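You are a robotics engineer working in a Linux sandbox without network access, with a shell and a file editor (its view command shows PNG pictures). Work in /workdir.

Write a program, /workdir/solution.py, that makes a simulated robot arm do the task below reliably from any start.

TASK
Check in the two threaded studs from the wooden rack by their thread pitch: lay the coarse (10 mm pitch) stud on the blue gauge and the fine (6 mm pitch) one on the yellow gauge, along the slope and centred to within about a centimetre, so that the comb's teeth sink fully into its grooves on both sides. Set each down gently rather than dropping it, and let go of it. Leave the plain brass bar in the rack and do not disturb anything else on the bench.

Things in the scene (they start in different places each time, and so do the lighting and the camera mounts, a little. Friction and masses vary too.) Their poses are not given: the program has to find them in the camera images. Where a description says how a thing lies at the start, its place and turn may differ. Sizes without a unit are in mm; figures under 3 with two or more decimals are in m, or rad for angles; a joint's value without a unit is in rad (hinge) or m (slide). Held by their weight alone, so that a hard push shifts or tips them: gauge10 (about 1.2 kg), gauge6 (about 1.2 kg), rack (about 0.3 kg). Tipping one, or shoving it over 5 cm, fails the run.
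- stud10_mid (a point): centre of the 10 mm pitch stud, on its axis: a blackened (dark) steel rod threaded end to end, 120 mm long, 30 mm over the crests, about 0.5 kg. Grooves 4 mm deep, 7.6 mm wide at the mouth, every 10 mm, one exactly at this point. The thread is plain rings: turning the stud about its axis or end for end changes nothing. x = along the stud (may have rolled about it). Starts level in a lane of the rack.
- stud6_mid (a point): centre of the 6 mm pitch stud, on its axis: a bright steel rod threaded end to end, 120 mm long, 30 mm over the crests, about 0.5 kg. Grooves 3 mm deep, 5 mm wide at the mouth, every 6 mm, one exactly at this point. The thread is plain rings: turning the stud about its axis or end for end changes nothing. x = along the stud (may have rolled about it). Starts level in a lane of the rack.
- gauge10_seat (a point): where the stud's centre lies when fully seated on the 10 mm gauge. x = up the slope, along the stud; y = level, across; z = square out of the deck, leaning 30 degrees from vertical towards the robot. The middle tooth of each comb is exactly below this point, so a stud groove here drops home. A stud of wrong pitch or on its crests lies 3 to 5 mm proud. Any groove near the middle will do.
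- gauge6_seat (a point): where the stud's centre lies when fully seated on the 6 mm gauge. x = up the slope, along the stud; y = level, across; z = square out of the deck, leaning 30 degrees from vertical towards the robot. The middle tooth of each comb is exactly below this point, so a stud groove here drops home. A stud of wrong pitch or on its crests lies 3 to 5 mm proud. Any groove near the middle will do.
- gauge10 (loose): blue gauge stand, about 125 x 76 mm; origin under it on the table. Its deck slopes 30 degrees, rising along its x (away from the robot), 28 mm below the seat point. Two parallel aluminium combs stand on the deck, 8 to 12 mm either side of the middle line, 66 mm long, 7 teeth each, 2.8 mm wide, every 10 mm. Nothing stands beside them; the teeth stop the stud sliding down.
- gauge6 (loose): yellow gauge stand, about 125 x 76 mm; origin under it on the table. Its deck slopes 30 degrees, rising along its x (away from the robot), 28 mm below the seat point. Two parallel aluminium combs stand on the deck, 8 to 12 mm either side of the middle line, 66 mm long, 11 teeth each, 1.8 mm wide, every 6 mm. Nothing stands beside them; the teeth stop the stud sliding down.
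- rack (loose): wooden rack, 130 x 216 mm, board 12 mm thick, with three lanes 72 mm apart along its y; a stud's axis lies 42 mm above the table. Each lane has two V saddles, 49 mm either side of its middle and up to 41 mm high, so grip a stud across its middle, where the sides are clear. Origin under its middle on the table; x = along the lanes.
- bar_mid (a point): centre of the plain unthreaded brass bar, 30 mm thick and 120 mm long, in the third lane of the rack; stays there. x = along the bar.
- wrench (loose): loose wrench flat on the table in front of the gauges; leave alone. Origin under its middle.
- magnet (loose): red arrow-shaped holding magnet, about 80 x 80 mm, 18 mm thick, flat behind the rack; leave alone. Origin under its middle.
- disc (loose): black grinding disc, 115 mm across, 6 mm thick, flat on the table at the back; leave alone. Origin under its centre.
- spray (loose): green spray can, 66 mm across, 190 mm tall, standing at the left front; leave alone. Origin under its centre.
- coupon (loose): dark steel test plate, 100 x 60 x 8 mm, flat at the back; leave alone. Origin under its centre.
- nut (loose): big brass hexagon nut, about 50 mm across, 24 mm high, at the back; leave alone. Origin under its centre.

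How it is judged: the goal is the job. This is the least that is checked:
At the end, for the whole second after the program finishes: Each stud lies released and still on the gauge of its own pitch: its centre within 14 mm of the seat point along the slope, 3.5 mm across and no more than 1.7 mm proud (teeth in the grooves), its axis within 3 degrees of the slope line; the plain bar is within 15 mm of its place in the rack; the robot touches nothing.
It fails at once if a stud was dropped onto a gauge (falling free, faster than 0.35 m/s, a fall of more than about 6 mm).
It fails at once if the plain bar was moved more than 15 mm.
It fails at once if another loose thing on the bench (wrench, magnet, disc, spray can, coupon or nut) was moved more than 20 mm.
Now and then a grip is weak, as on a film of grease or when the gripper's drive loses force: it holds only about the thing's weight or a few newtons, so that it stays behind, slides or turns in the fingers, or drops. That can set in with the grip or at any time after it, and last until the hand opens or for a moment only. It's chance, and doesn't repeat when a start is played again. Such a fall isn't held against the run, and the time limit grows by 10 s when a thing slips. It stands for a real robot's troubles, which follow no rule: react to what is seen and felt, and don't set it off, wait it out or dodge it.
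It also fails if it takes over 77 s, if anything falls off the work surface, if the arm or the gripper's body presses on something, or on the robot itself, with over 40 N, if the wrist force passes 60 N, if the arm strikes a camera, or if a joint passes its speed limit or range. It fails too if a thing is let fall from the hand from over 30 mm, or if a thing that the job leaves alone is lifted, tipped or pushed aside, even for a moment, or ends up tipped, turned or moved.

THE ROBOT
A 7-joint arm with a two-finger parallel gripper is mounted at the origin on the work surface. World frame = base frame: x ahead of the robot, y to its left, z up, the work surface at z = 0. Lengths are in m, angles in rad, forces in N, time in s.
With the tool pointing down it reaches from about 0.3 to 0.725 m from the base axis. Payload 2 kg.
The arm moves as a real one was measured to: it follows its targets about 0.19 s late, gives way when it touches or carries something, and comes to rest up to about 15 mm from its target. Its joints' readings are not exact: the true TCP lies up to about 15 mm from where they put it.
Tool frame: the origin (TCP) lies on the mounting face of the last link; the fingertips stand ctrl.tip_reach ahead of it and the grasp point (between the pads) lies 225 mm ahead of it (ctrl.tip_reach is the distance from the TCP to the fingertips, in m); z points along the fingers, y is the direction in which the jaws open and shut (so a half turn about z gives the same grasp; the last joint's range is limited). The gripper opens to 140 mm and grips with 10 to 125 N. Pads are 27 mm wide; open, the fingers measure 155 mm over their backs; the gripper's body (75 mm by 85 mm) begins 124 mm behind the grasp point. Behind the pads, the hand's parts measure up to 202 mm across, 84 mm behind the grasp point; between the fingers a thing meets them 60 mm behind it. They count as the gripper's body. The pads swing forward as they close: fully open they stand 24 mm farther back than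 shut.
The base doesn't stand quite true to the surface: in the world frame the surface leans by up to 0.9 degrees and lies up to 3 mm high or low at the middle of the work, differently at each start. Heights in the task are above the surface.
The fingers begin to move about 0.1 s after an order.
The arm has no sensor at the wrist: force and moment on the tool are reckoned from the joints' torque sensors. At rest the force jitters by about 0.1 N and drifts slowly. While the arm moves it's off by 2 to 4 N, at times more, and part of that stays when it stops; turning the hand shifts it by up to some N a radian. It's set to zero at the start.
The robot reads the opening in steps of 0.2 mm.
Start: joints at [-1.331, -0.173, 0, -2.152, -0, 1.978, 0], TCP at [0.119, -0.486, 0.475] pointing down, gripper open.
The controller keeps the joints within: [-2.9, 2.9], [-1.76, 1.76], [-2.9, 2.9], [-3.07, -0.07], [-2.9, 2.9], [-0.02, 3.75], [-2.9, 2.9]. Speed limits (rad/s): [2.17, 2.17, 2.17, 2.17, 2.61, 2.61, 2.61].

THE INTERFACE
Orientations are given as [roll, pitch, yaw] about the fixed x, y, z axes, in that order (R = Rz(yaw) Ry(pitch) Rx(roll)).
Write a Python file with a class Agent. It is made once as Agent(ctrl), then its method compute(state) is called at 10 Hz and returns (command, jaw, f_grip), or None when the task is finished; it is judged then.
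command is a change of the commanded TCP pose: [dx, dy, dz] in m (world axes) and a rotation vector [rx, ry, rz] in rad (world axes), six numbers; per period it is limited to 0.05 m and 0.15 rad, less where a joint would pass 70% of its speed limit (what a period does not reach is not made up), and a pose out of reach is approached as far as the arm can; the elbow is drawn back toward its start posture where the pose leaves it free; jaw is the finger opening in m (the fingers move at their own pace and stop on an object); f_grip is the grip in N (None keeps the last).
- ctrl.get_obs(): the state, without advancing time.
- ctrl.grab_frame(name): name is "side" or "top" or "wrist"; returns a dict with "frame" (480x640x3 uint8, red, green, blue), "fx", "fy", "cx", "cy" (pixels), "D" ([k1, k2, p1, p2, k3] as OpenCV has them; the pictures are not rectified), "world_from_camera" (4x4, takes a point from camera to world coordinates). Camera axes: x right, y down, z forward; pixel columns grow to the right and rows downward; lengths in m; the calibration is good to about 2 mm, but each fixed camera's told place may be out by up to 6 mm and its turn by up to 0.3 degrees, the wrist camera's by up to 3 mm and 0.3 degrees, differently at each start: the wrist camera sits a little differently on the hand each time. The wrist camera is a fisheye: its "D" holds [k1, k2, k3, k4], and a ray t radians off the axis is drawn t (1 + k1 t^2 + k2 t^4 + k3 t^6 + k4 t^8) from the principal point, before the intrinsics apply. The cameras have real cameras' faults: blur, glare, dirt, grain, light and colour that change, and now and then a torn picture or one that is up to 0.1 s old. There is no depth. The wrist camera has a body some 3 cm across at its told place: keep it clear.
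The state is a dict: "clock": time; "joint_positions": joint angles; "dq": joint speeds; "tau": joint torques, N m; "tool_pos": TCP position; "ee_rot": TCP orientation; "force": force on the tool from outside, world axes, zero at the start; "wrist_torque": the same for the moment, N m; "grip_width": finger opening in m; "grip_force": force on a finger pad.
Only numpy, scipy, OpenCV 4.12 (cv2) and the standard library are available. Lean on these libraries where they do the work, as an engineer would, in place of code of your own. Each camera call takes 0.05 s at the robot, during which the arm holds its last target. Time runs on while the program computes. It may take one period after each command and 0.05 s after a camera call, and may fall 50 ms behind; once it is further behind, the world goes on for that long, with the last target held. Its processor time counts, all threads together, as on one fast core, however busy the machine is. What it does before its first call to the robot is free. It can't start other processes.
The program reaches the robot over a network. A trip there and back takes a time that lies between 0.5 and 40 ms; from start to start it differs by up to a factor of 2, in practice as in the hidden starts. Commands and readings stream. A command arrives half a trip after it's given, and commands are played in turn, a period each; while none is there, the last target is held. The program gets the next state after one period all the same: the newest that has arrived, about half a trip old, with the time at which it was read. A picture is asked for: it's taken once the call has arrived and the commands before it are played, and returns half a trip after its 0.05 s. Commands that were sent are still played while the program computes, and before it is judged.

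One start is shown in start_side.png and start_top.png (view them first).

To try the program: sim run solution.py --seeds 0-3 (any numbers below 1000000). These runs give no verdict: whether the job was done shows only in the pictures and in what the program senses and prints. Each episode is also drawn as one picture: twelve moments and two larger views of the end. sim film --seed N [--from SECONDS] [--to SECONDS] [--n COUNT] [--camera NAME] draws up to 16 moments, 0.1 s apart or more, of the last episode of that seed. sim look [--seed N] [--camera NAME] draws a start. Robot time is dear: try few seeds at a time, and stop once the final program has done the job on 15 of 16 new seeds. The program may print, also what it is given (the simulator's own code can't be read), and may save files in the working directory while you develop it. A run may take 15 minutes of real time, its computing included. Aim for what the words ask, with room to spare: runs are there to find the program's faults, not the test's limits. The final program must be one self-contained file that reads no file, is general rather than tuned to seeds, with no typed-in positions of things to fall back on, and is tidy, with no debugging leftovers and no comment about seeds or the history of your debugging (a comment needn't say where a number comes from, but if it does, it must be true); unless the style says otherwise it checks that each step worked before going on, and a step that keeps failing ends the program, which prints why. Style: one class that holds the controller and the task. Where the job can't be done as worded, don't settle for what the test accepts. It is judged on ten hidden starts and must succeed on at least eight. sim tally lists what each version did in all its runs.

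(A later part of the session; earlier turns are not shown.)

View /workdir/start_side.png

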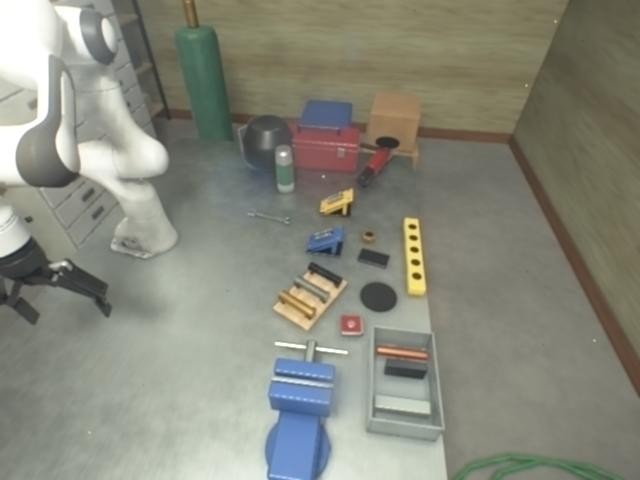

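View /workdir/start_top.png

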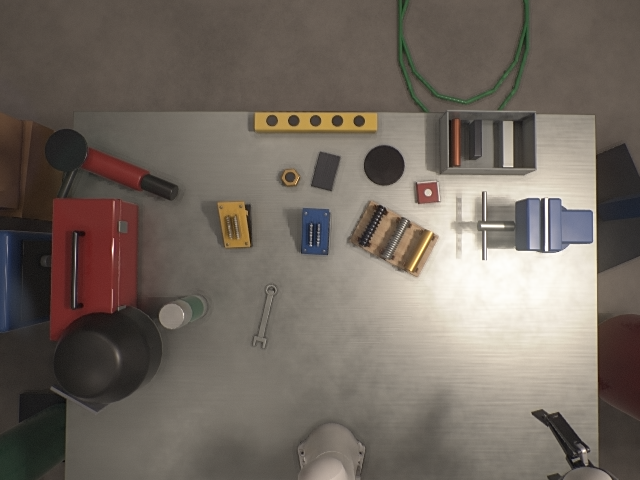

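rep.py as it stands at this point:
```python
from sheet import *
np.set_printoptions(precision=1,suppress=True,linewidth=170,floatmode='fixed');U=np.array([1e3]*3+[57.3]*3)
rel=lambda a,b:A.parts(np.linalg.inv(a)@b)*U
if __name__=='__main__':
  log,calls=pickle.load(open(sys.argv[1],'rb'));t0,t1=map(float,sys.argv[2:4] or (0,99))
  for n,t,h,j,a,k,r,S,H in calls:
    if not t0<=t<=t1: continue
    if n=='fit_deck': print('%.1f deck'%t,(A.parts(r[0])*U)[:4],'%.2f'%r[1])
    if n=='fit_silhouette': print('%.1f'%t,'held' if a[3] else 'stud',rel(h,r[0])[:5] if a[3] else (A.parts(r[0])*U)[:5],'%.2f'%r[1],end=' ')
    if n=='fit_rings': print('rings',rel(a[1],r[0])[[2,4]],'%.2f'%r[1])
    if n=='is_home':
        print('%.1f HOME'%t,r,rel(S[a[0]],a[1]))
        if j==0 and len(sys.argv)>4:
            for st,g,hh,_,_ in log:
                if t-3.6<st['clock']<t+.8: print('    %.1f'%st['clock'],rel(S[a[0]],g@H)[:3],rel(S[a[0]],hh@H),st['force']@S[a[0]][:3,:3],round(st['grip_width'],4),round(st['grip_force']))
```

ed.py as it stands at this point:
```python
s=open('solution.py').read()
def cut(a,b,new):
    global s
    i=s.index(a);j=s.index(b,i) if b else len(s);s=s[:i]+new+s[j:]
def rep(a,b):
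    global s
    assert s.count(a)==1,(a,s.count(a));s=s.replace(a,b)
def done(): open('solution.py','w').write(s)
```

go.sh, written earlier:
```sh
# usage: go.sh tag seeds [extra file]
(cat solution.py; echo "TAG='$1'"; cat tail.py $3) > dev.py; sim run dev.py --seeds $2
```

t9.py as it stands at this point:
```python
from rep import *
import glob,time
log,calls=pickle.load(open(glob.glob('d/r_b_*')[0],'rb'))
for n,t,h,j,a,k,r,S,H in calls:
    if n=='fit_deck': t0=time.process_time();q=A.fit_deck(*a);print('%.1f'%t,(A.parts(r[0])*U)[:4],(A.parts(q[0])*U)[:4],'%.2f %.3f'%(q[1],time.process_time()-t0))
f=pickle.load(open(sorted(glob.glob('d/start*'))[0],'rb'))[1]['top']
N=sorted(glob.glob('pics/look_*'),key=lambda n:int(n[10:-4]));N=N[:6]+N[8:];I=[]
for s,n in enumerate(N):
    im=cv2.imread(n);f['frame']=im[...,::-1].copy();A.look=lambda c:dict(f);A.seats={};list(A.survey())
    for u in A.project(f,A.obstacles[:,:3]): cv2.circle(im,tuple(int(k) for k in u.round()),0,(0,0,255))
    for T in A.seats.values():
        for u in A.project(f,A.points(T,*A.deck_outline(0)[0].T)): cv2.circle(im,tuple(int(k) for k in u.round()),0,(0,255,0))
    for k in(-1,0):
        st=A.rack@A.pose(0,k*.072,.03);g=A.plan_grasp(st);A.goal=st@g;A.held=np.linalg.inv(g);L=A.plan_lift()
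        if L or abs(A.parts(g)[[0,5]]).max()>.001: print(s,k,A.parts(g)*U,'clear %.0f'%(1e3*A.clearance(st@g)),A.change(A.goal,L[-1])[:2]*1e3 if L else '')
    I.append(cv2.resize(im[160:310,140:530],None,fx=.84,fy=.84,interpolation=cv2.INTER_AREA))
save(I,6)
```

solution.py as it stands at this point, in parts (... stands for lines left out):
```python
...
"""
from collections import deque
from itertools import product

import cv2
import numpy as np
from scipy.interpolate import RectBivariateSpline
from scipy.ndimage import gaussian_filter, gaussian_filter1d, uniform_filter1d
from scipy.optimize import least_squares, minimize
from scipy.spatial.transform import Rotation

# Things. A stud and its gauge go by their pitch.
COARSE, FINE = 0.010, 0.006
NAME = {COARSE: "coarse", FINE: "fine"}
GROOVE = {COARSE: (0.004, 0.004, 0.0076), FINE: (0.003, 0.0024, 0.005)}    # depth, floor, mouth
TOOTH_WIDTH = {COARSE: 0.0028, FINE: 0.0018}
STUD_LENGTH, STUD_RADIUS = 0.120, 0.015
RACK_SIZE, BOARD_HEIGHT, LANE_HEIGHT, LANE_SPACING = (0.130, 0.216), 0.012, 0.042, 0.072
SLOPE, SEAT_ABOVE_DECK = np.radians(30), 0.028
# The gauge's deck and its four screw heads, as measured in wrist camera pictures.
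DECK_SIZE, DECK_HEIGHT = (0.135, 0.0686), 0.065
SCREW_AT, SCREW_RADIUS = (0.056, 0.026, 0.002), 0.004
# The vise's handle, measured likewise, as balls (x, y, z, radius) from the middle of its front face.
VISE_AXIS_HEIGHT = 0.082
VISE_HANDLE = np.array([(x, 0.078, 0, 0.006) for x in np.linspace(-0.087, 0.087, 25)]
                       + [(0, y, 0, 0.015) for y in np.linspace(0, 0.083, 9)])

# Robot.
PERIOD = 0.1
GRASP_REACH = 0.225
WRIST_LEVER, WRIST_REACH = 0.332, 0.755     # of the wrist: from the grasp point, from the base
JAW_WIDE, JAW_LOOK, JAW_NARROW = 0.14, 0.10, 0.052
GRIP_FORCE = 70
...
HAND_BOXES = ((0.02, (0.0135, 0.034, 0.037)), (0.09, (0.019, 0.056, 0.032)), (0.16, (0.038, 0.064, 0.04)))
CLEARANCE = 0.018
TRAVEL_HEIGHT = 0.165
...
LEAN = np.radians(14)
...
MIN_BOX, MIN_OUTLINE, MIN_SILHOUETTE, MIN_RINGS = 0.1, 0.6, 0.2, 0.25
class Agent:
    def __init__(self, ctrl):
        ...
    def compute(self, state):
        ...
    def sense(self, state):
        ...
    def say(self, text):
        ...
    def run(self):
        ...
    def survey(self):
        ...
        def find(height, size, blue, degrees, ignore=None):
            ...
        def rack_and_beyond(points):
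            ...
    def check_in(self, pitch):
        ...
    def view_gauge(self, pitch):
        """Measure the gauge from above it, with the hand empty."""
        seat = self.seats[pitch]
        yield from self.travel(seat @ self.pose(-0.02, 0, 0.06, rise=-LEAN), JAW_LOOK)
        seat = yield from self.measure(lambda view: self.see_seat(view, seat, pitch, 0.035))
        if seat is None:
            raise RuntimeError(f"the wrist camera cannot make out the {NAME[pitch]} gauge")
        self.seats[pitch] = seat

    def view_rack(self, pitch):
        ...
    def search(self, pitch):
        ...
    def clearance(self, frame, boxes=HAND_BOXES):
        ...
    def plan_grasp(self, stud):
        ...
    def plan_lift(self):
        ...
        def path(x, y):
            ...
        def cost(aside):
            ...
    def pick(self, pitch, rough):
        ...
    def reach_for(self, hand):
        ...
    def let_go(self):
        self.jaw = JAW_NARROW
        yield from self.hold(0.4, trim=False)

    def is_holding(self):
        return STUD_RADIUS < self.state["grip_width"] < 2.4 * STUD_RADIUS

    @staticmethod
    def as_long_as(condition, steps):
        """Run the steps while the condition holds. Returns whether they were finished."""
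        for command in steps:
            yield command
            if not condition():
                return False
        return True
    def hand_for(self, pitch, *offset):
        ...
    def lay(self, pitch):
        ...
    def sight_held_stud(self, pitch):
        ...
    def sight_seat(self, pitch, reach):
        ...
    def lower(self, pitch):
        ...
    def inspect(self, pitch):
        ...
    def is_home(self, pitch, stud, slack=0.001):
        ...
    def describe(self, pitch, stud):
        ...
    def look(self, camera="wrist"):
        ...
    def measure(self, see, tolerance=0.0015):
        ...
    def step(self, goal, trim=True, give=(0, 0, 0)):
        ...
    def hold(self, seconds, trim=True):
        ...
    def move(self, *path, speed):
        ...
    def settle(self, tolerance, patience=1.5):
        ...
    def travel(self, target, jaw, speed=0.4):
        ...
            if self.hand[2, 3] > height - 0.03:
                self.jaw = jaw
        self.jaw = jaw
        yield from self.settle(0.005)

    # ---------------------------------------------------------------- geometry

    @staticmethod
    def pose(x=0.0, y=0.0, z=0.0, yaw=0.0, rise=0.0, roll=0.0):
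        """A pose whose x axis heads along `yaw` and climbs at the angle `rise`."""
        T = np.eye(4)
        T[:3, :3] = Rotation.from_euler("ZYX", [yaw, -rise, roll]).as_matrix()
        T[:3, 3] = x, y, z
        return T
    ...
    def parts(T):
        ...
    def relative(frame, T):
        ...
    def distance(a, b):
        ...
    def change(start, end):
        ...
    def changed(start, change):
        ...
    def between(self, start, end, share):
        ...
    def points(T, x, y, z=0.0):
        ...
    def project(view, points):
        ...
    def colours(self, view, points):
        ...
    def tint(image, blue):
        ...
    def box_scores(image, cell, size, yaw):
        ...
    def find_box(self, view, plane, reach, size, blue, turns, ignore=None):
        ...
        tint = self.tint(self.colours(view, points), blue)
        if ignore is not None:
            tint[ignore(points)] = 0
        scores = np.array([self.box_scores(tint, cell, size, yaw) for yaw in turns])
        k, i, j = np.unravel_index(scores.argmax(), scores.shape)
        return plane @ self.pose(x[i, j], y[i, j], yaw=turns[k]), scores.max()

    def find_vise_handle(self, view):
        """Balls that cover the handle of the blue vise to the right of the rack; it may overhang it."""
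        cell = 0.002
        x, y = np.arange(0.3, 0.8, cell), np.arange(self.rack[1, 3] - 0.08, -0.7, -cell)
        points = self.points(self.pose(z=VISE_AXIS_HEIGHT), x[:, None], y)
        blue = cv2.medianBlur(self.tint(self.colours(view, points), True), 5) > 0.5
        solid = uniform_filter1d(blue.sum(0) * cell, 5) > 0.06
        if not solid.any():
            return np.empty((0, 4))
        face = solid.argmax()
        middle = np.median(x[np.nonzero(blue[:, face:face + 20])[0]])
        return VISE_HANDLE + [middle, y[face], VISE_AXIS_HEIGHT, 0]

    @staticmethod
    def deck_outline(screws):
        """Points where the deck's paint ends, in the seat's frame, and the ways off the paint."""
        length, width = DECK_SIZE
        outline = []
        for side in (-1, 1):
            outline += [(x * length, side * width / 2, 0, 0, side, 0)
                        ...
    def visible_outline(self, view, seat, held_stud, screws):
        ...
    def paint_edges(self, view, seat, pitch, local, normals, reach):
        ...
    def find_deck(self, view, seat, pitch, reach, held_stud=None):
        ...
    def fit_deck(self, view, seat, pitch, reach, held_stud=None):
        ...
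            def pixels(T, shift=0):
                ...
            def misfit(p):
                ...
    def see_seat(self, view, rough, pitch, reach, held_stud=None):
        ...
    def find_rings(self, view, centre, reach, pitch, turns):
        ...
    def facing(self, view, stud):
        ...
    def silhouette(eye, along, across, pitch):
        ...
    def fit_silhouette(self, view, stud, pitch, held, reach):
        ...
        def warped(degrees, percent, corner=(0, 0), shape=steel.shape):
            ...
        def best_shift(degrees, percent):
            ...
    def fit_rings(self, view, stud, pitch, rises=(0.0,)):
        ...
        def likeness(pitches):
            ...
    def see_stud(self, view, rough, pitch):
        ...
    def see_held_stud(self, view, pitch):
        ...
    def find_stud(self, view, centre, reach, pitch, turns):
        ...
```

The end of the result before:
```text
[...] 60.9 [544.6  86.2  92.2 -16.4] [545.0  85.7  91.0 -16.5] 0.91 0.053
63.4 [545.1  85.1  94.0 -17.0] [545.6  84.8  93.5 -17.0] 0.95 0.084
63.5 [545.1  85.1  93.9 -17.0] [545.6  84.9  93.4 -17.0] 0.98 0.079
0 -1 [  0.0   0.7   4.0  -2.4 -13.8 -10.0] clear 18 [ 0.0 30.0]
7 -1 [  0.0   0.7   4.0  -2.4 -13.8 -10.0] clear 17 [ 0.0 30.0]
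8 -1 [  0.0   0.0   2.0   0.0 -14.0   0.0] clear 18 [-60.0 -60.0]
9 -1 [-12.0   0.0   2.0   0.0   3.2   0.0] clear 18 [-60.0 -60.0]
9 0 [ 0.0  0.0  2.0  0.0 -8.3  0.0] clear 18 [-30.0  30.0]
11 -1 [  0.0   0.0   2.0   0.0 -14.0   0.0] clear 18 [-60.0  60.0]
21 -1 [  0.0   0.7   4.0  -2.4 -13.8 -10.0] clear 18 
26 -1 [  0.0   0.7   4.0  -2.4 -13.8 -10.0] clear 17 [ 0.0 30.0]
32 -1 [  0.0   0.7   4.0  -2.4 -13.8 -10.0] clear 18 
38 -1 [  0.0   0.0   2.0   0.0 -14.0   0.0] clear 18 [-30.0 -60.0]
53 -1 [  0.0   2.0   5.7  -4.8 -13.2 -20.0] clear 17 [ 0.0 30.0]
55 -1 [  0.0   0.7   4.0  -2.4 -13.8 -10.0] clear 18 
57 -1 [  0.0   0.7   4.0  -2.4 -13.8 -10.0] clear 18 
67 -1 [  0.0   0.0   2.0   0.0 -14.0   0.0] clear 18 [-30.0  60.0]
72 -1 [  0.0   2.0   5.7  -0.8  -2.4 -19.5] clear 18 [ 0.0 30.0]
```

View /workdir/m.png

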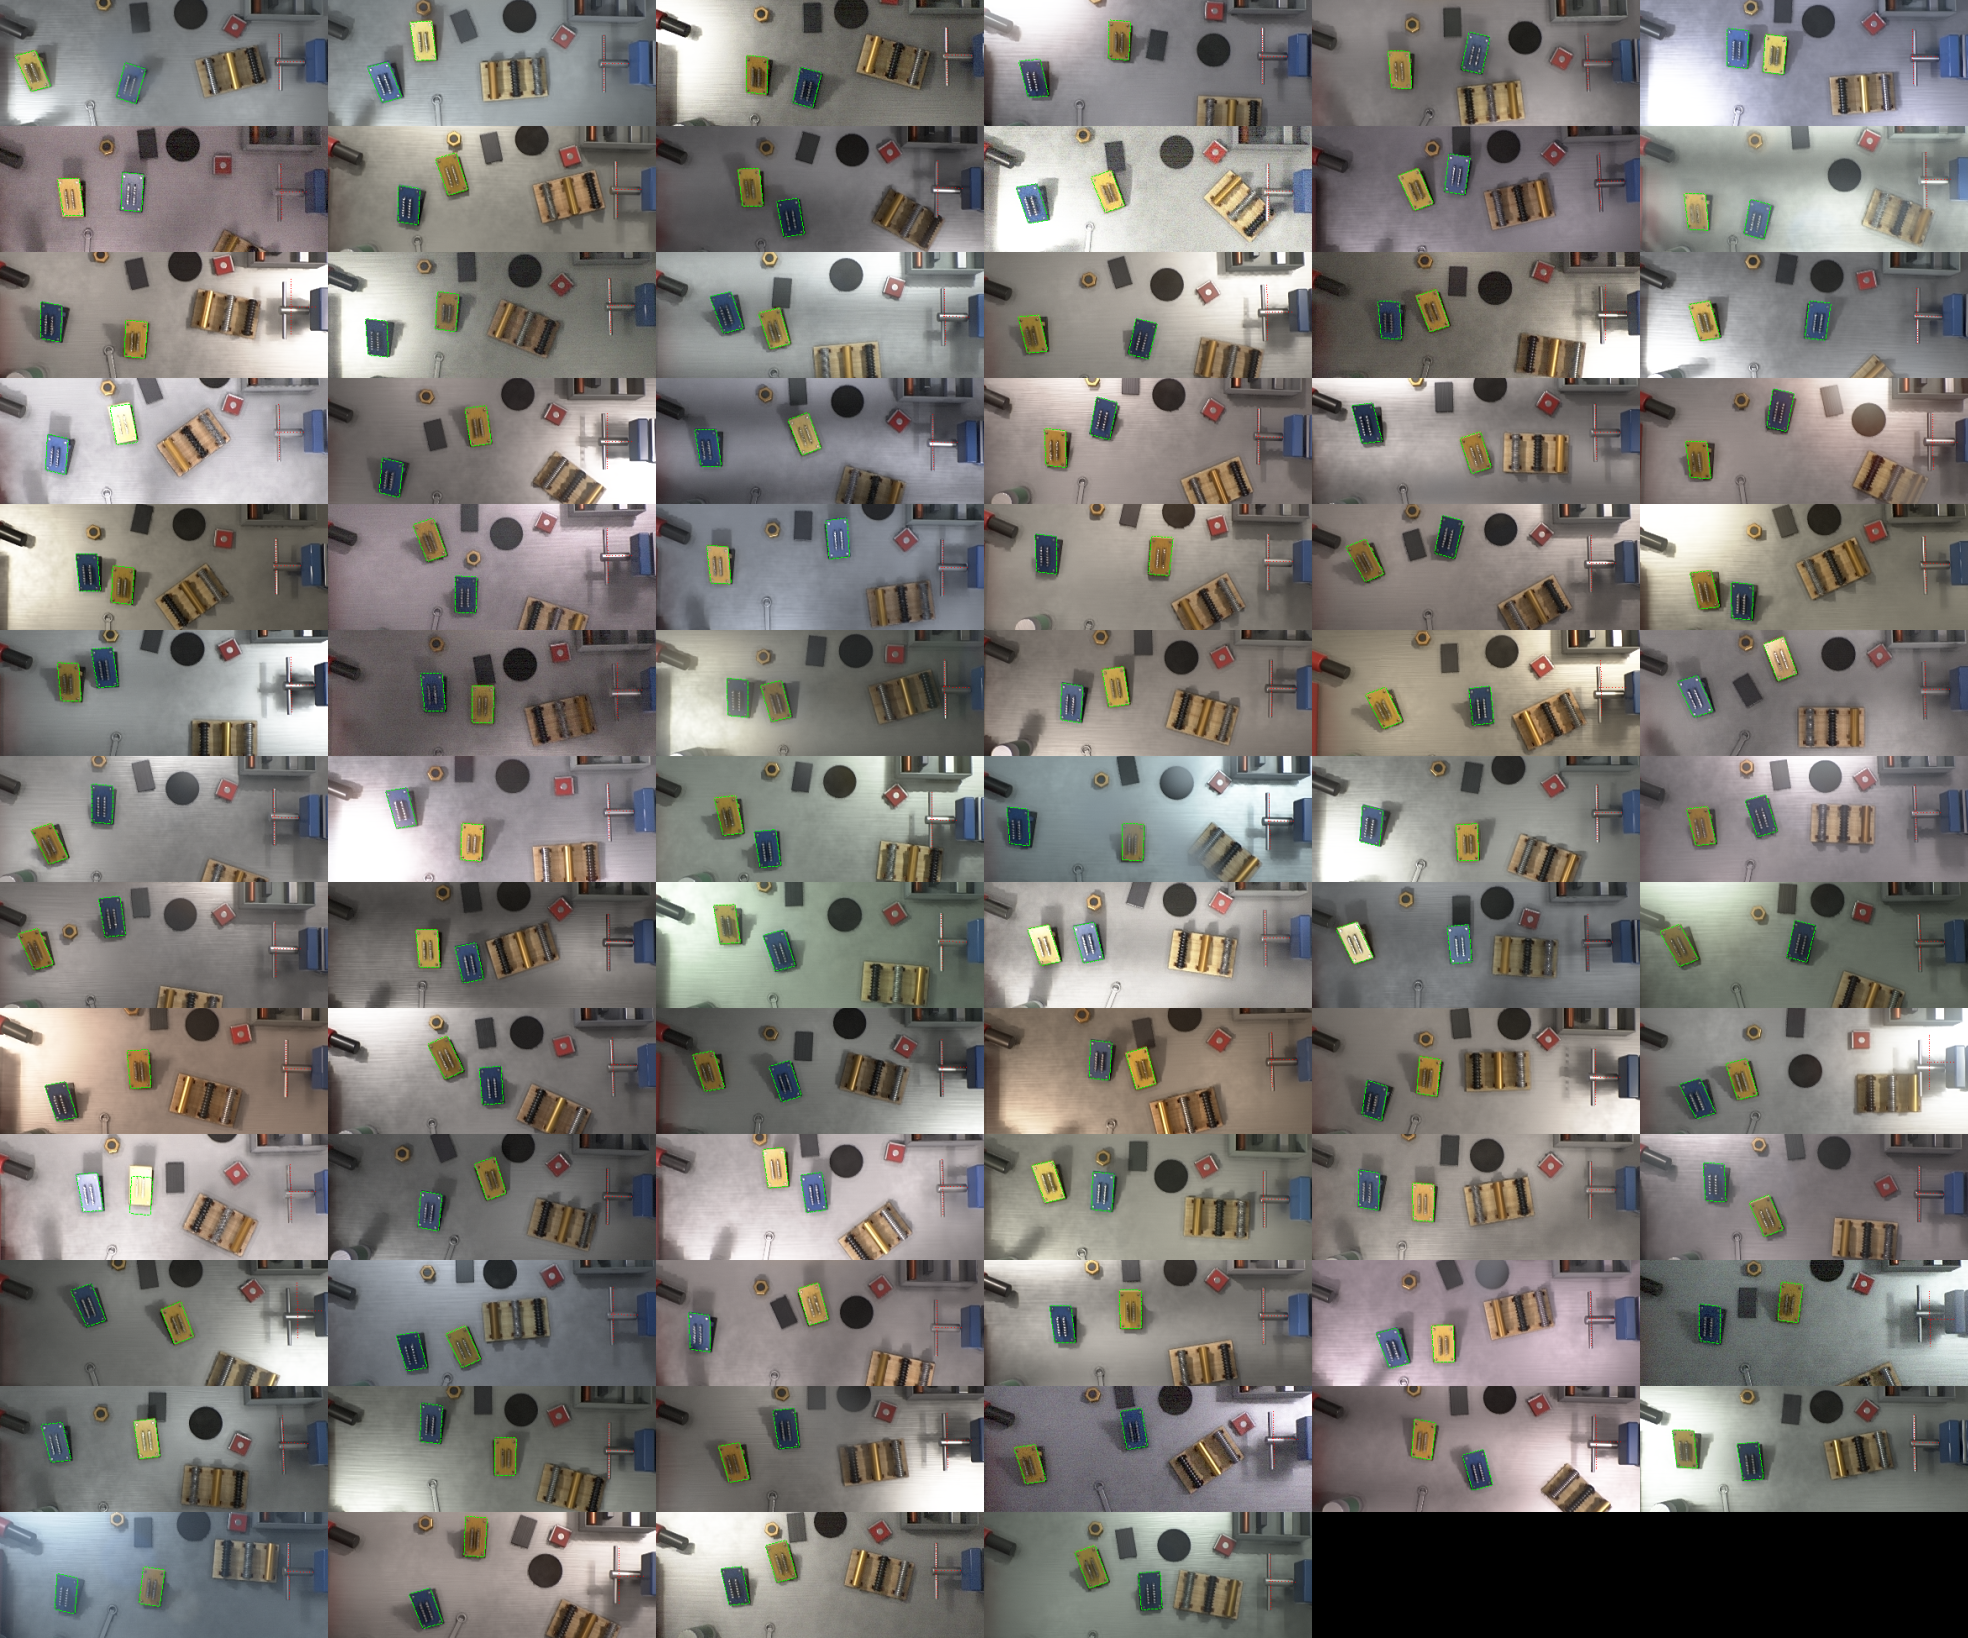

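```bash
cd /workdir; python3 - <<'E'
from rep import *
import glob
N=sorted(glob.glob('pics/look_*'),key=lambda n:int(n[10:-4]));N=N[:6]+N[8:];I=[];J=[]
for s in(12,34,53,65,60,32):
    im=cv2.imread(N[s])[150:300,420:580];t=A.tint(im[...,::-1].astype(np.float32),1)
    I.append(cv2.resize(im,None,fx=2,fy=2));J.append(cv2.resize(np.repeat(t[...,None]*255,3,2).astype(np.uint8),None,fx=2,fy=2));print(s,im[85,75:100:3].tolist())
save(I+J,6)
E
```

View /workdir/m.png

```text
12 [[101, 105, 109], [92, 97, 100], [87, 91, 94], [92, 94, 97], [93, 94, 97], [79, 74, 74], [83, 78, 76], [80, 72, 71], [85, 71, 67]]
34 [[255, 255, 255], [255, 255, 255], [238, 255, 255], [198, 218, 229], [184, 202, 211], [180, 195, 202], [59, 58, 59], [71, 69, 68], [70, 66, 66]]
53 [[134, 136, 133], [134, 135, 132], [130, 128, 125], [125, 125, 121], [134, 131, 125], [134, 131, 125], [139, 134, 127], [164, 147, 136], [204, 191, 181]]
65 [[84, 87, 77], [98, 97, 90], [104, 101, 92], [95, 92, 81], [97, 95, 82], [94, 89, 79], [105, 96, 88], [134, 115, 104], [143, 123, 112]]
60 [[81, 82, 80], [80, 82, 79], [79, 80, 77], [80, 81, 78], [80, 81, 78], [77, 79, 76], [73, 73, 70], [78, 75, 71], [77, 74, 70]]
32 [[51, 55, 51], [50, 54, 50], [54, 57, 53], [54, 55, 51], [55, 54, 49], [57, 54, 49], [54, 49, 43], [71, 57, 46], [76, 59, 45]]
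```

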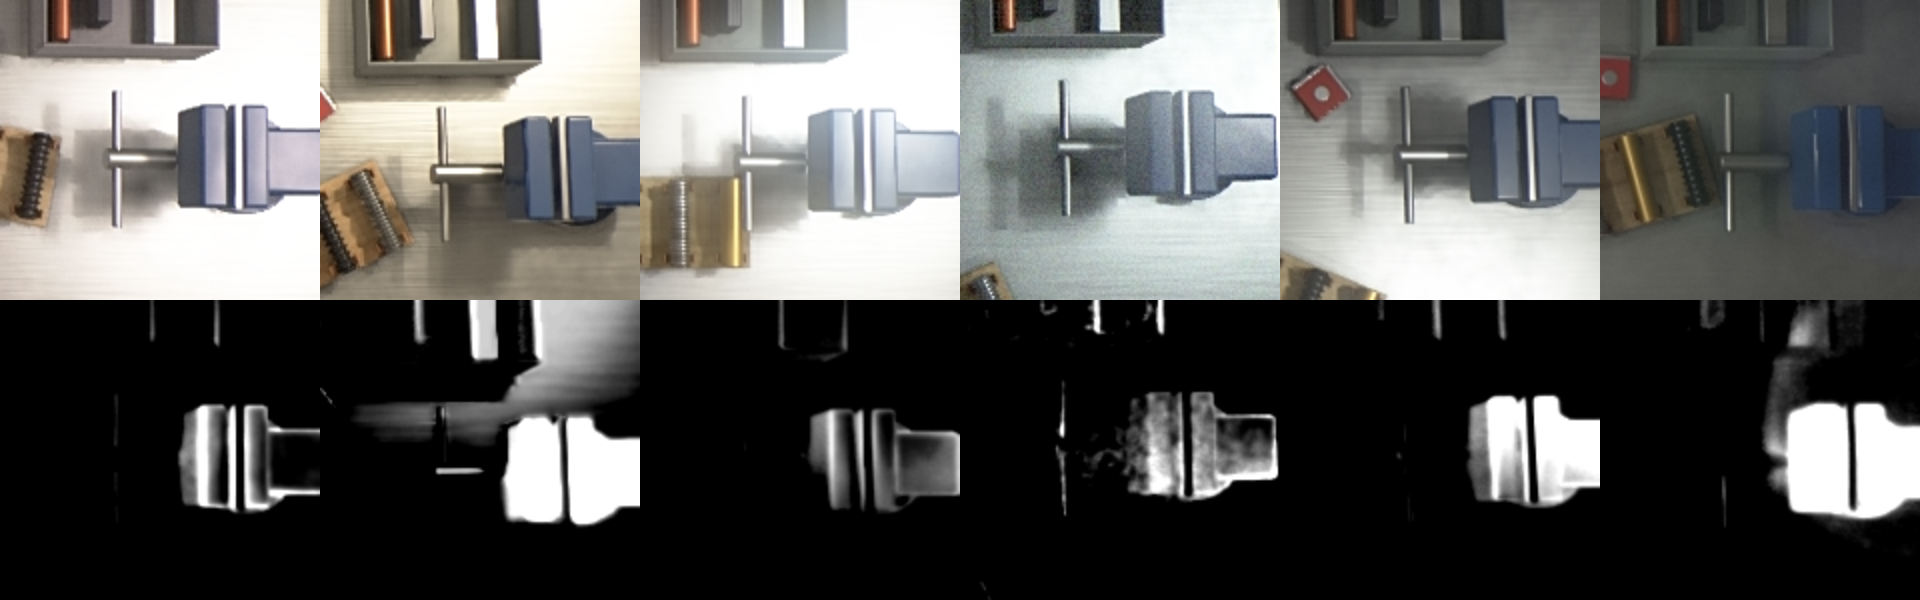

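```bash
cd /workdir; python3 - <<'E'
from ed import *
cut('    def find_vise_handle(','    @staticmethod\n    def deck_outline','''    def find_vise_handle(self, view):
        """Balls that cover the handle of the vise to the robot's right, which can overhang the rack."""
        cell = 0.002
        x, y = np.arange(0.2, 0.95, cell), np.arange(-0.75, -0.1, cell)
        points = self.points(self.pose(z=VISE_AXIS_HEIGHT), x[:, None], y)
        grey = np.log(self.colours(view, points).mean(-1) + 15)
        slope_x, slope_y = (np.sqrt(abs(gaussian_filter(grey, 1, order))) for order in ((1, 0), (0, 1)))
        score = 1
        for *middle, length, width in VISE_LINES:
            edges = (slope_y - slope_x) * np.sign(length - width)
            edges = uniform_filter(edges, (round(length / cell), round(width / cell)))
            score = score * np.roll(edges.clip(0.005), [-round(m / cell) for m in middle], (0, 1))
        return VISE_HANDLE + [*points[np.unravel_index(score.argmax(), score.shape)], 0]

''')
rep("gaussian_filter1d, uniform_filter1d","gaussian_filter1d, uniform_filter, uniform_filter1d")
cut("# The vise's handle","VISE_HANDLE =",'''# The vise, as measured in the fixed cameras' pictures, from the middle of its front face:
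# strips (x, y, length, width) that show edges from above, and its handle as balls (x, y, z, radius).
VISE_AXIS_HEIGHT = 0.082
VISE_LINES = ((0.052, 0.078, 0.074, 0.014), (-0.052, 0.078, 0.074, 0.014), (0, 0.04, 0.03, 0.062),
              (0, 0, 0.122, 0.006), (0, -0.076, 0.138, 0.022))
''')
rep("self.see_seat(view, seat, pitch, 0.035)","self.see_seat(view, seat, pitch, 0.045)")
done()
E
sed -i 's/I.append(cv2.resize.*/I.append(im[180:290,430:560]);print(A.obstacles[12,:2]*1e3,end="")/; s/save(I,6)/save(I,13)/; s/if n==.fit_deck.:/if 0:/' t9.py; OMP_NUM_THREADS=1 python3 t9.py;  bash go.sh c 0-0; python3 rep.py d/r_c_* 0 99 v
```

View /workdir/m.png

```text
0 -1 [  0.0   0.7   4.0  -2.4 -13.8 -10.0] clear 18 
[ 620.0 -402.0][ 616.0 -386.0][ 638.0 -438.0][ 638.0 -396.0][ 618.0 -384.0][ 634.0 -384.0][ 608.0 -398.0]7 -1 [  0.0   0.7   4.0  -2.4 -13.8 -10.0] clear 17 [ 0.0 30.0]
[ 612.0 -426.0]8 -1 [ 0.0  0.0  2.0  0.0 -8.3  0.0] clear 18 [-60.0 -60.0]
[ 614.0 -400.0]9 -1 [-22.0   0.0   2.0   0.0  -8.3   0.0] clear 18 [-60.0 -60.0]
9 0 [ 0.0  0.0  2.0  0.0 -8.3  0.0] clear 18 [-30.0  30.0]
[ 606.0 -412.0][ 638.0 -428.0]11 -1 [  0.0   0.0   2.0   0.0 -14.0   0.0] clear 18 [-60.0 -60.0]
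[ 646.0 -412.0][ 634.0 -416.0][ 646.0 -406.0][ 612.0 -422.0][ 628.0 -398.0][ 618.0 -432.0][ 614.0 -394.0][ 644.0 -396.0][ 616.0 -386.0][ 610.0 -386.0]21 -1 [  0.0   0.7   4.0  -2.4 -13.8 -10.0] clear 18 
[ 630.0 -382.0][ 644.0 -410.0][ 616.0 -432.0][ 618.0 -388.0][ 652.0 -392.0]26 -1 [  0.0   0.7   4.0  -2.4 -13.8 -10.0] clear 18 [ 0.0 30.0]
[ 618.0 -420.0][ 630.0 -412.0][ 628.0 -392.0][ 624.0 -416.0][ 642.0 -430.0][ 620.0 -424.0]32 -1 [  0.0   0.7   4.0  -2.4 -13.8 -10.0] clear 18 
[ 628.0 -434.0][ 630.0 -422.0][ 614.0 -424.0][ 626.0 -416.0][ 624.0 -380.0][ 638.0 -404.0]38 -1 [  0.0   0.0   2.0   0.0 -14.0   0.0] clear 18 [  0.0 -60.0]
[ 616.0 -380.0][ 610.0 -414.0][ 636.0 -418.0][ 632.0 -382.0][ 600.0 -380.0][ 624.0 -402.0][ 628.0 -418.0][ 640.0 -404.0][ 624.0 -382.0][ 622.0 -398.0][ 626.0 -422.0][ 628.0 -416.0][ 624.0 -418.0][ 648.0 -428.0][ 598.0 -404.0]53 -1 [-22.0   0.0   2.0   0.0   8.9   0.0] clear 4 [-60.0  60.0]
[ 628.0 -402.0][ 630.0 -430.0]55 -1 [  0.0   0.7   4.0  -2.4 -13.8 -10.0] clear 18 
[ 620.0 -398.0][ 646.0 -420.0]57 -1 [  0.0   0.7   4.0  -2.4 -13.8 -10.0] clear 18 
[ 610.0 -402.0][ 642.0 -394.0][ 626.0 -398.0][ 640.0 -430.0][ 638.0 -412.0][ 604.0 -400.0][ 638.0 -398.0][ 628.0 -394.0][ 650.0 -400.0][ 630.0 -408.0]67 -1 [  0.0   0.0   2.0   0.0 -14.0   0.0] clear 18 [-30.0  60.0]
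[ 612.0 -404.0][ 640.0 -430.0][ 648.0 -422.0][ 632.0 -404.0][ 636.0 -382.0]72 -1 [ 0.0  0.7  4.0 -0.4 -2.5 -9.8] clear 17 [ 0.0 30.0]
[ 628.0 -428.0][ 620.0 -426.0][ 630.0 -402.0][ 594.0 -416.0]seed 0: ran (71.03 s, 0.32 s of it while the program computed)
  peaks (forces smoothed over 0.04 s; joint_speed as a share of its limit): {'wrist_N': 18.46, 'joint_speed': 0.59}
  printed:
     15.9 s: the fine stud slipped out of the fingers
     24.2 s: the fine stud slipped out of the fingers
     45.2 s: the fine stud lies -1.6 mm along, -0.5 mm across, -0.3 mm above and -1.0 degrees off the seat
     69.7 s: the coarse stud lies -2.1 mm along, -1.0 mm across, -1.6 mm above and -0.1 degrees off the seat
     69.7 s: both studs are checked in
    d/r_c_1799218972671909.pkl
seed 0 drawn, picture: /workdir/pics/film_7_0.png
1 run
4.7 deck [577.2 401.5  97.8  14.1] 0.91
4.8 deck [577.5 401.5  97.5  14.0] 0.90
8.6 stud [ 585.3 -197.9   51.8   14.8   -0.0] 0.35 rings [-7.3 -0.0] 0.67
8.8 stud [ 585.5 -198.2   51.6   15.6   -0.0] 0.31 rings [-6.1 -0.0] 0.68
11.1 stud [ 586.0 -196.9   53.4   14.5   -0.0] 0.36 rings [-7.5 -0.0] 0.59
11.3 stud [ 586.2 -196.7   51.6   14.4   -0.0] 0.36 rings [-6.2 -0.0] 0.59
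17.9 stud [ 586.8 -197.5   52.5   14.0   -0.0] 0.39 rings [-5.1 -0.0] 0.63
19.8 stud [ 586.8 -197.5   52.0   14.2   -0.0] 0.39 rings [-6.3 -0.0] 0.62
19.9 stud [ 586.6 -197.7   53.2   14.2   -0.0] 0.38 rings [-7.5 -0.0] 0.64
26.5 stud [ 588.3 -200.2   36.9   13.9   -0.0] 0.33 rings [10.6 -0.0] 0.65
28.2 stud [ 587.7 -198.3   53.1   14.3   -0.0] 0.43 rings [-6.0 -0.0] 0.66
28.4 stud [ 587.6 -198.1   53.8   14.1   -0.0] 0.41 rings [-7.2 -0.0] 0.67
36.4 held [ 1.0  0.8 -6.2 -0.0 14.1] 0.77 rings [-0.0 -0.0] 0.46
36.6 held [ 0.8  0.8 -5.7 -0.0 14.1] 0.77 rings [-0.9 -0.0] 0.47
36.8 deck [580.3 400.8  95.4  14.2] 0.99
36.9 deck [580.4 400.7  95.6  14.1] 1.00
37.9 deck [579.6 401.0  94.9  14.5] 0.94
38.2 deck [578.9 400.8  96.3  14.1] 0.98
38.6 deck [578.6 401.0  96.4  14.2] 0.98
39.0 deck [578.4 401.1  96.1  14.4] 0.97
39.4 deck [578.3 401.0  96.2  14.3] 0.97
39.7 deck [578.2 401.1  96.3  14.2] 1.00
40.1 deck [578.1 401.1  96.2  14.3] 1.00
40.4 deck [578.7 401.1  95.3  14.2] 1.00
40.8 deck [578.4 401.0  95.4  14.3] 1.00
41.2 deck [577.9 400.9  96.2  14.2] 0.99
41.5 deck [578.4 401.0  95.2  14.2] 0.97
41.7 deck [578.4 401.0  95.3  14.2] 0.97
41.9 HOME True [-0.6 -0.6 -1.7  0.0 -0.2 -0.1]
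    38.4 [ 1.1 -0.4 14.7] [ 1.7 -1.1 19.8  0.2  0.0  0.1] [-11.9  -4.1  -1.0] 0.0253 69
    38.5 [ 1.1 -0.4 12.8] [ 1.0 -1.5 18.9  0.2  0.0  0.1] [-12.0  -3.6  -1.1] 0.0253 69
    38.6 [ 0.9 -0.3 11.6] [ 0.5 -1.6 17.8  0.2  0.0  0.1] [-13.0  -3.7  -0.9] 0.0253 69
    38.8 [ 0.9 -0.3 10.1] [-0.3 -1.4 15.4  0.1  0.0  0.1] [-12.8  -4.2  -1.5] 0.0253 69
    38.9 [ 0.9 -0.3  8.8] [-1.0 -1.4 14.1  0.1 -0.0  0.1] [-12.7  -4.2  -1.3] 0.0253 69
    39.0 [ 0.7 -0.1  7.7] [-1.4 -1.3 13.0  0.1 -0.0  0.1] [-12.3  -2.9  -1.7] 0.0253 69
    39.1 [ 0.7 -0.1  7.2] [-2.1 -1.3 11.4  0.0 -0.0  0.1] [-12.6  -1.7  -1.0] 0.0253 69
    39.2 [ 0.7 -0.1  6.7] [-2.5 -1.3 10.6  0.0 -0.0  0.1] [-13.1  -2.3  -0.7] 0.0253 69
    39.4 [ 0.5 -0.0  6.3] [-2.7 -1.3 10.0  0.0 -0.0  0.1] [-13.1  -2.1  -1.0] 0.0253 69
    39.5 [ 0.5 -0.0  5.8] [-2.8 -1.3  9.4  0.1 -0.0  0.1] [-13.0  -2.4  -0.8] 0.0253 69
    39.6 [ 0.5 -0.0  5.3] [-2.4 -1.2  9.2  0.1 -0.0  0.1] [-12.7  -2.1  -0.5] 0.0253 69
    39.7 [0.5 0.0 4.9] [-1.8 -0.9  9.0  0.1  0.0  0.1] [-12.8  -2.5  -0.7] 0.0253 69
    39.9 [0.5 0.0 4.4] [-0.5 -0.4  8.4  0.1  0.1  0.1] [-13.0  -2.2  -0.6] 0.0253 69
    40.0 [0.5 0.0 3.2] [-0.0 -0.1  8.0  0.1  0.1  0.1] [-13.3  -2.7  -1.1] 0.0253 69
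    40.1 [0.4 0.1 2.1] [0.4 0.1 7.5 0.1 0.1 0.1] [-13.8  -2.6  -1.4] 0.0253 69
    40.2 [0.4 0.1 0.9] [0.8 0.3 6.5 0.1 0.1 0.1] [-13.7  -3.3  -1.2] 0.0253 69
    40.3 [ 0.4  0.1 -0.3] [0.8 0.3 5.8 0.1 0.1 0.1] [-13.7  -3.0  -1.2] 0.0253 69
    40.4 [ 0.3  0.0 -2.0] [0.6 0.2 4.8 0.1 0.0 0.1] [-13.4  -2.4  -0.3] 0.0253 69
    40.6 [ 0.3  0.0 -3.2] [ 0.3  0.0  3.1  0.1 -0.0  0.0] [-12.7  -1.8  -1.0] 0.0253 69
    40.7 [ 0.3  0.0 -4.4] [ 0.1 -0.1  2.1  0.1 -0.1  0.0] [-12.6  -2.1   0.0] 0.0253 69
    40.8 [ 0.2  0.0 -5.7] [-0.0 -0.2  1.1  0.1 -0.1 -0.0] [-13.2  -1.7  -0.5] 0.0253 69
    41.0 [ 0.2  0.0 -6.9] [-0.4 -0.3 -0.9  0.1 -0.2 -0.0] [-13.8  -1.9   0.5] 0.0253 69
    41.1 [ 0.2  0.0 -8.1] [-0.6 -0.6 -1.6  0.1 -0.2 -0.1] [-13.9  -2.3   2.1] 0.0253 69
    41.2 [ 0.2  0.0 -8.9] [-0.6 -0.6 -1.6  0.1 -0.2 -0.1] [-13.9  -2.4   2.0] 0.0253 69
    41.3 [ 0.2  0.0 -8.9] [-0.6 -0.6 -1.7  0.1 -0.2 -0.1] [-13.9  -2.7   2.8] 0.0253 69
    41.4 [ 0.2  0.0 -8.9] [-0.7 -0.6 -1.7  0.1 -0.2 -0.1] [-13.9  -2.6   3.1] 0.0253 69
    41.5 [ 0.2  0.0 -8.9] [-0.6 -0.6 -1.7  0.0 -0.2 -0.1] [-14.0  -2.6   3.1] 0.0253 69
    41.7 [ 0.2  0.0 -8.9] [-0.6 -0.6 -1.7  0.0 -0.2 -0.1] [-13.9  -2.5   3.2] 0.0253 69
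    41.9 [ 0.2  0.0 -8.9] [-0.6 -0.6 -1.7  0.0 -0.2 -0.1] [-14.0  -2.5   3.2] 0.0253 69
    42.0 [ 0.2  0.0 -8.9] [-0.7 -0.6 -1.7  0.0 -0.2 -0.1] [-13.9  -2.6   3.2] 0.0253 69
    42.1 [ 0.2  0.0 -8.9] [ 2.0  0.4 -1.7  0.0  0.1  0.1] [-12.0  -3.2   2.1] 0.0435 0
    42.2 [ 0.2  0.0 -8.9] [ 8.1  1.8 -0.2 -0.1  0.7  0.3] [-11.4  -4.0   2.2] 0.0519 0
    42.3 [ 2.3  0.0 -5.3] [11.5  2.4  0.9 -0.1  1.0  0.4] [-11.6  -4.1   2.8] 0.0519 0
    42.4 [7.4 0.0 3.6] [12.5  2.6  1.2 -0.1  1.1  0.4] [-12.0  -4.5   3.1] 0.0519 0
    42.5 [13.0  0.0 14.9] [13.0  2.9  1.4 -0.1  1.1  0.4] [-12.1  -4.9   2.9] 0.0519 0
    42.6 [12.3  0.1 28.1] [16.0  4.0  2.5 -0.1  1.4  0.6] [-12.6  -5.0   3.6] 0.0702 0
44.4 deck [578.2 401.1  97.8  14.2] 1.00
44.5 deck [578.4 401.1  97.6  14.2] 0.92
44.7 stud [579.2 400.5  92.7  14.9  30.0] 0.52 rings [ 1.1 -0.0] 0.55
44.9 stud [576.5 400.2  98.2  13.1  30.0] 0.55 rings [-5.5 -0.0] 0.56
45.0 stud [576.5 400.2  98.3  13.0  30.0] 0.55 rings [-5.5  0.0] 0.53
45.2 HOME True [-1.6 -0.5 -0.3 -1.0  0.0 -0.6]
48.0 deck [545.5  85.4  92.8 -17.1] 0.91
48.1 deck [545.2  85.7  93.5 -17.3] 0.92
51.2 stud [ 622.8 -341.8   49.1   13.4   -0.0] 0.49 rings [ 1.3 -0.0] 0.71
51.4 stud [ 622.8 -342.3   49.6   13.4   -0.0] 0.51 rings [ 1.3 -0.0] 0.68
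53.4 stud [ 623.4 -340.8   49.9   12.9   -0.0] 0.46 rings [ 0.0 -0.0] 0.68
53.6 stud [ 623.2 -340.4   50.4   13.2   -0.0] 0.46 rings [-1.2 -0.0] 0.66
61.1 held [-2.1 -0.0 -8.0 -0.0 13.8] 0.76 rings [3.1 3.0] 0.45
61.3 held [-2.1 -0.0 -8.1 -0.0 13.8] 0.72 rings [2.2 3.0] 0.43
61.5 deck [547.0  83.5  91.0 -16.9] 1.00
61.6 deck [547.0  83.4  91.1 -17.0] 1.00
62.6 deck [546.7  82.6  87.8 -18.7] 0.90
63.0 deck [546.1  84.1  91.5 -17.1] 1.00
63.3 deck [546.1  84.5  91.7 -16.5] 0.93
63.7 deck [546.1  84.7  91.3 -16.3] 0.93
64.0 deck [545.5  85.0  92.0 -16.3] 0.92
64.4 deck [545.7  84.6  90.9 -16.7] 1.00
64.8 deck [546.6  83.8  88.3 -17.0] 0.93
65.1 deck [546.3  84.0  88.5 -16.9] 0.91
65.5 deck [545.8  84.5  89.4 -16.8] 0.74
65.9 deck [545.5  84.9  90.5 -16.6] 1.00
66.2 deck [545.5  84.8  90.4 -16.6] 0.97
66.4 deck [545.5  84.9  90.4 -16.6] 0.97
66.6 HOME True [ 0.0 -1.6 -3.0  0.4 -0.1 -0.0]
    63.1 [ 1.1 -0.9 14.0] [ 1.5 -3.4 27.3 -0.9  0.1 -0.7] [-8.5 -4.4 -1.9] 0.0255 69
    63.2 [ 1.1 -0.9 11.8] [ 1.0 -3.6 26.7 -0.9  0.2 -0.7] [-8.7 -4.3 -2.1] 0.0255 69
    63.3 [ 1.2 -0.6 10.3] [ 0.9 -3.4 26.0 -0.9  0.3 -0.6] [-8.7 -4.2 -2.4] 0.0255 69
    63.5 [ 1.2 -0.6  8.1] [ 0.4 -3.0 23.6 -0.9  0.3 -0.5] [-9.6 -4.2 -2.5] 0.0255 69
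    63.6 [ 1.2 -0.6  5.9] [-0.3 -2.7 22.1 -0.9  0.2 -0.4] [-9.1 -5.0 -2.5] 0.0255 69
    63.7 [ 1.1 -0.3  4.0] [-1.0 -2.2 20.6 -0.9  0.2 -0.3] [-8.9 -5.6 -2.8] 0.0255 69
    63.9 [ 1.1 -0.3  2.3] [-2.2 -1.9 17.8 -0.8  0.1 -0.3] [-9.4 -4.7 -3.3] 0.0255 69
    64.0 [ 1.1 -0.3  0.7] [-2.9 -1.8 16.4 -0.8  0.1 -0.2] [-8.8 -4.5 -3.1] 0.0255 69
    64.0 [ 0.9 -0.1 -0.2] [-3.1 -1.6 15.1 -0.8  0.1 -0.2] [-9.2 -4.8 -3.0] 0.0255 69
    64.2 [ 0.9 -0.1 -1.4] [-2.6 -1.2 13.0 -0.7  0.0 -0.2] [-9.7 -5.4 -2.2] 0.0255 69
    64.3 [ 0.9 -0.1 -1.9] [-2.0 -0.8 11.9 -0.7  0.0 -0.1] [-9.8 -6.0 -1.4] 0.0255 69
    64.4 [ 0.7 -0.1 -2.7] [-1.2 -0.4 11.0 -0.5  0.0 -0.1] [-9.1 -5.9 -1.1] 0.0255 69
    64.6 [ 0.7 -0.1 -3.9] [ 0.0  0.1  9.7 -0.3  0.0 -0.0] [-10.0  -5.2  -2.0] 0.0255 69
    64.7 [ 0.7 -0.1 -5.1] [ 0.5  0.2  9.1 -0.3  0.0 -0.0] [-10.2  -5.2  -2.1] 0.0255 69
    64.8 [ 0.4 -0.4 -7.8] [ 0.8  0.3  8.5 -0.2  0.0 -0.0] [-10.0  -4.6  -2.3] 0.0255 69
    64.9 [ 0.4 -0.4 -9.0] [ 1.0  0.3  7.1 -0.1  0.0  0.0] [-10.6  -4.5  -2.2] 0.0255 69
    65.0 [  0.4  -0.4 -10.2] [ 1.0  0.1  5.9 -0.0  0.0  0.0] [-10.1  -5.3  -2.8] 0.0255 69
    65.1 [  0.2  -0.5 -12.0] [ 0.9 -0.2  4.3  0.0  0.0  0.0] [-10.1  -4.7  -2.7] 0.0255 69
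    65.3 [  0.2  -0.5 -13.2] [ 0.5 -0.7  1.8  0.1 -0.0 -0.0] [-9.9 -3.9 -2.9] 0.0255 69
    65.4 [  0.2  -0.5 -14.4] [ 0.4 -0.7  0.7  0.1 -0.1  0.0] [-9.8 -4.1 -2.5] 0.0255 69
    65.5 [  0.0  -0.4 -15.3] [ 0.4 -0.7 -0.5  0.2 -0.0  0.0] [-9.7 -4.0 -2.6] 0.0255 69
    65.7 [  0.0  -0.4 -16.5] [ 0.2 -0.9 -2.3  0.3 -0.1  0.0] [-9.7 -4.9 -0.8] 0.0255 69
    65.8 [  0.0  -0.4 -17.7] [ 0.2 -1.5 -2.7  0.3 -0.1 -0.0] [-10.1  -5.4  -0.7] 0.0255 69
    65.9 [  0.0  -0.2 -18.2] [ 0.0 -1.6 -2.9  0.3 -0.1 -0.0] [-9.6 -5.7  0.0] 0.0255 69
    66.0 [  0.0  -0.2 -18.2] [ 0.0 -1.6 -3.0  0.4 -0.1 -0.0] [-9.7 -5.7  0.3] 0.0255 69
    66.1 [  0.0  -0.2 -18.2] [ 0.0 -1.6 -3.0  0.4 -0.1 -0.0] [-9.6 -5.9  0.6] 0.0255 69
    66.2 [  0.0  -0.2 -18.2] [ 0.0 -1.6 -3.0  0.4 -0.1 -0.0] [-9.6 -6.0  0.7] 0.0255 69
    66.4 [  0.0  -0.2 -18.2] [ 0.0 -1.6 -3.0  0.4 -0.1 -0.0] [-9.6 -6.0  0.8] 0.0255 69
    66.6 [  0.0  -0.2 -18.2] [ 0.0 -1.6 -3.0  0.4 -0.1 -0.0] [-9.6 -6.0  0.7] 0.0255 69
    66.7 [  0.0  -0.2 -18.2] [ 0.0 -1.6 -3.0  0.4 -0.1 -0.0] [-9.6 -6.0  0.7] 0.0255 69
    66.8 [  0.0  -0.2 -18.2] [ 2.3 -0.3 -2.9  0.4  0.2  0.2] [-8.6 -4.3  1.0] 0.0437 0
    66.9 [  0.0  -0.2 -18.2] [ 8.1  1.9 -1.9  0.3  0.8  0.4] [-7.5 -5.2  0.7] 0.0519 0
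    67.0 [  2.2  -0.2 -14.5] [11.3  2.9 -1.1  0.2  1.0  0.5] [-7.6 -4.6  0.3] 0.0519 0
    67.1 [ 7.5 -0.2 -5.3] [12.2  3.2 -0.9  0.2  1.1  0.6] [-7.7 -4.7  0.3] 0.0519 0
    67.2 [13.9 -0.2  6.4] [12.7  3.5 -0.8  0.2  1.1  0.6] [-7.9 -4.4 -0.2] 0.0519 0
    67.3 [14.4 -0.2 20.4] [15.6  4.8  0.1  0.2  1.4  0.7] [-7.9 -5.1  1.3] 0.0702 0
69.1 deck [545.3  84.9  93.6 -17.1] 0.97
69.2 deck [545.5  84.8  93.3 -17.1] 0.93
69.4 stud [543.9  84.4  91.7 -17.2  30.0] 0.59 rings [-2.2 -0.0] 0.65
69.6 stud [543.9  84.4  91.7 -17.2  30.0] 0.59 rings [-2.2 -0.0] 0.66
69.7 HOME True [-2.1 -1.0 -1.6 -0.1  0.0 -0.0]
```

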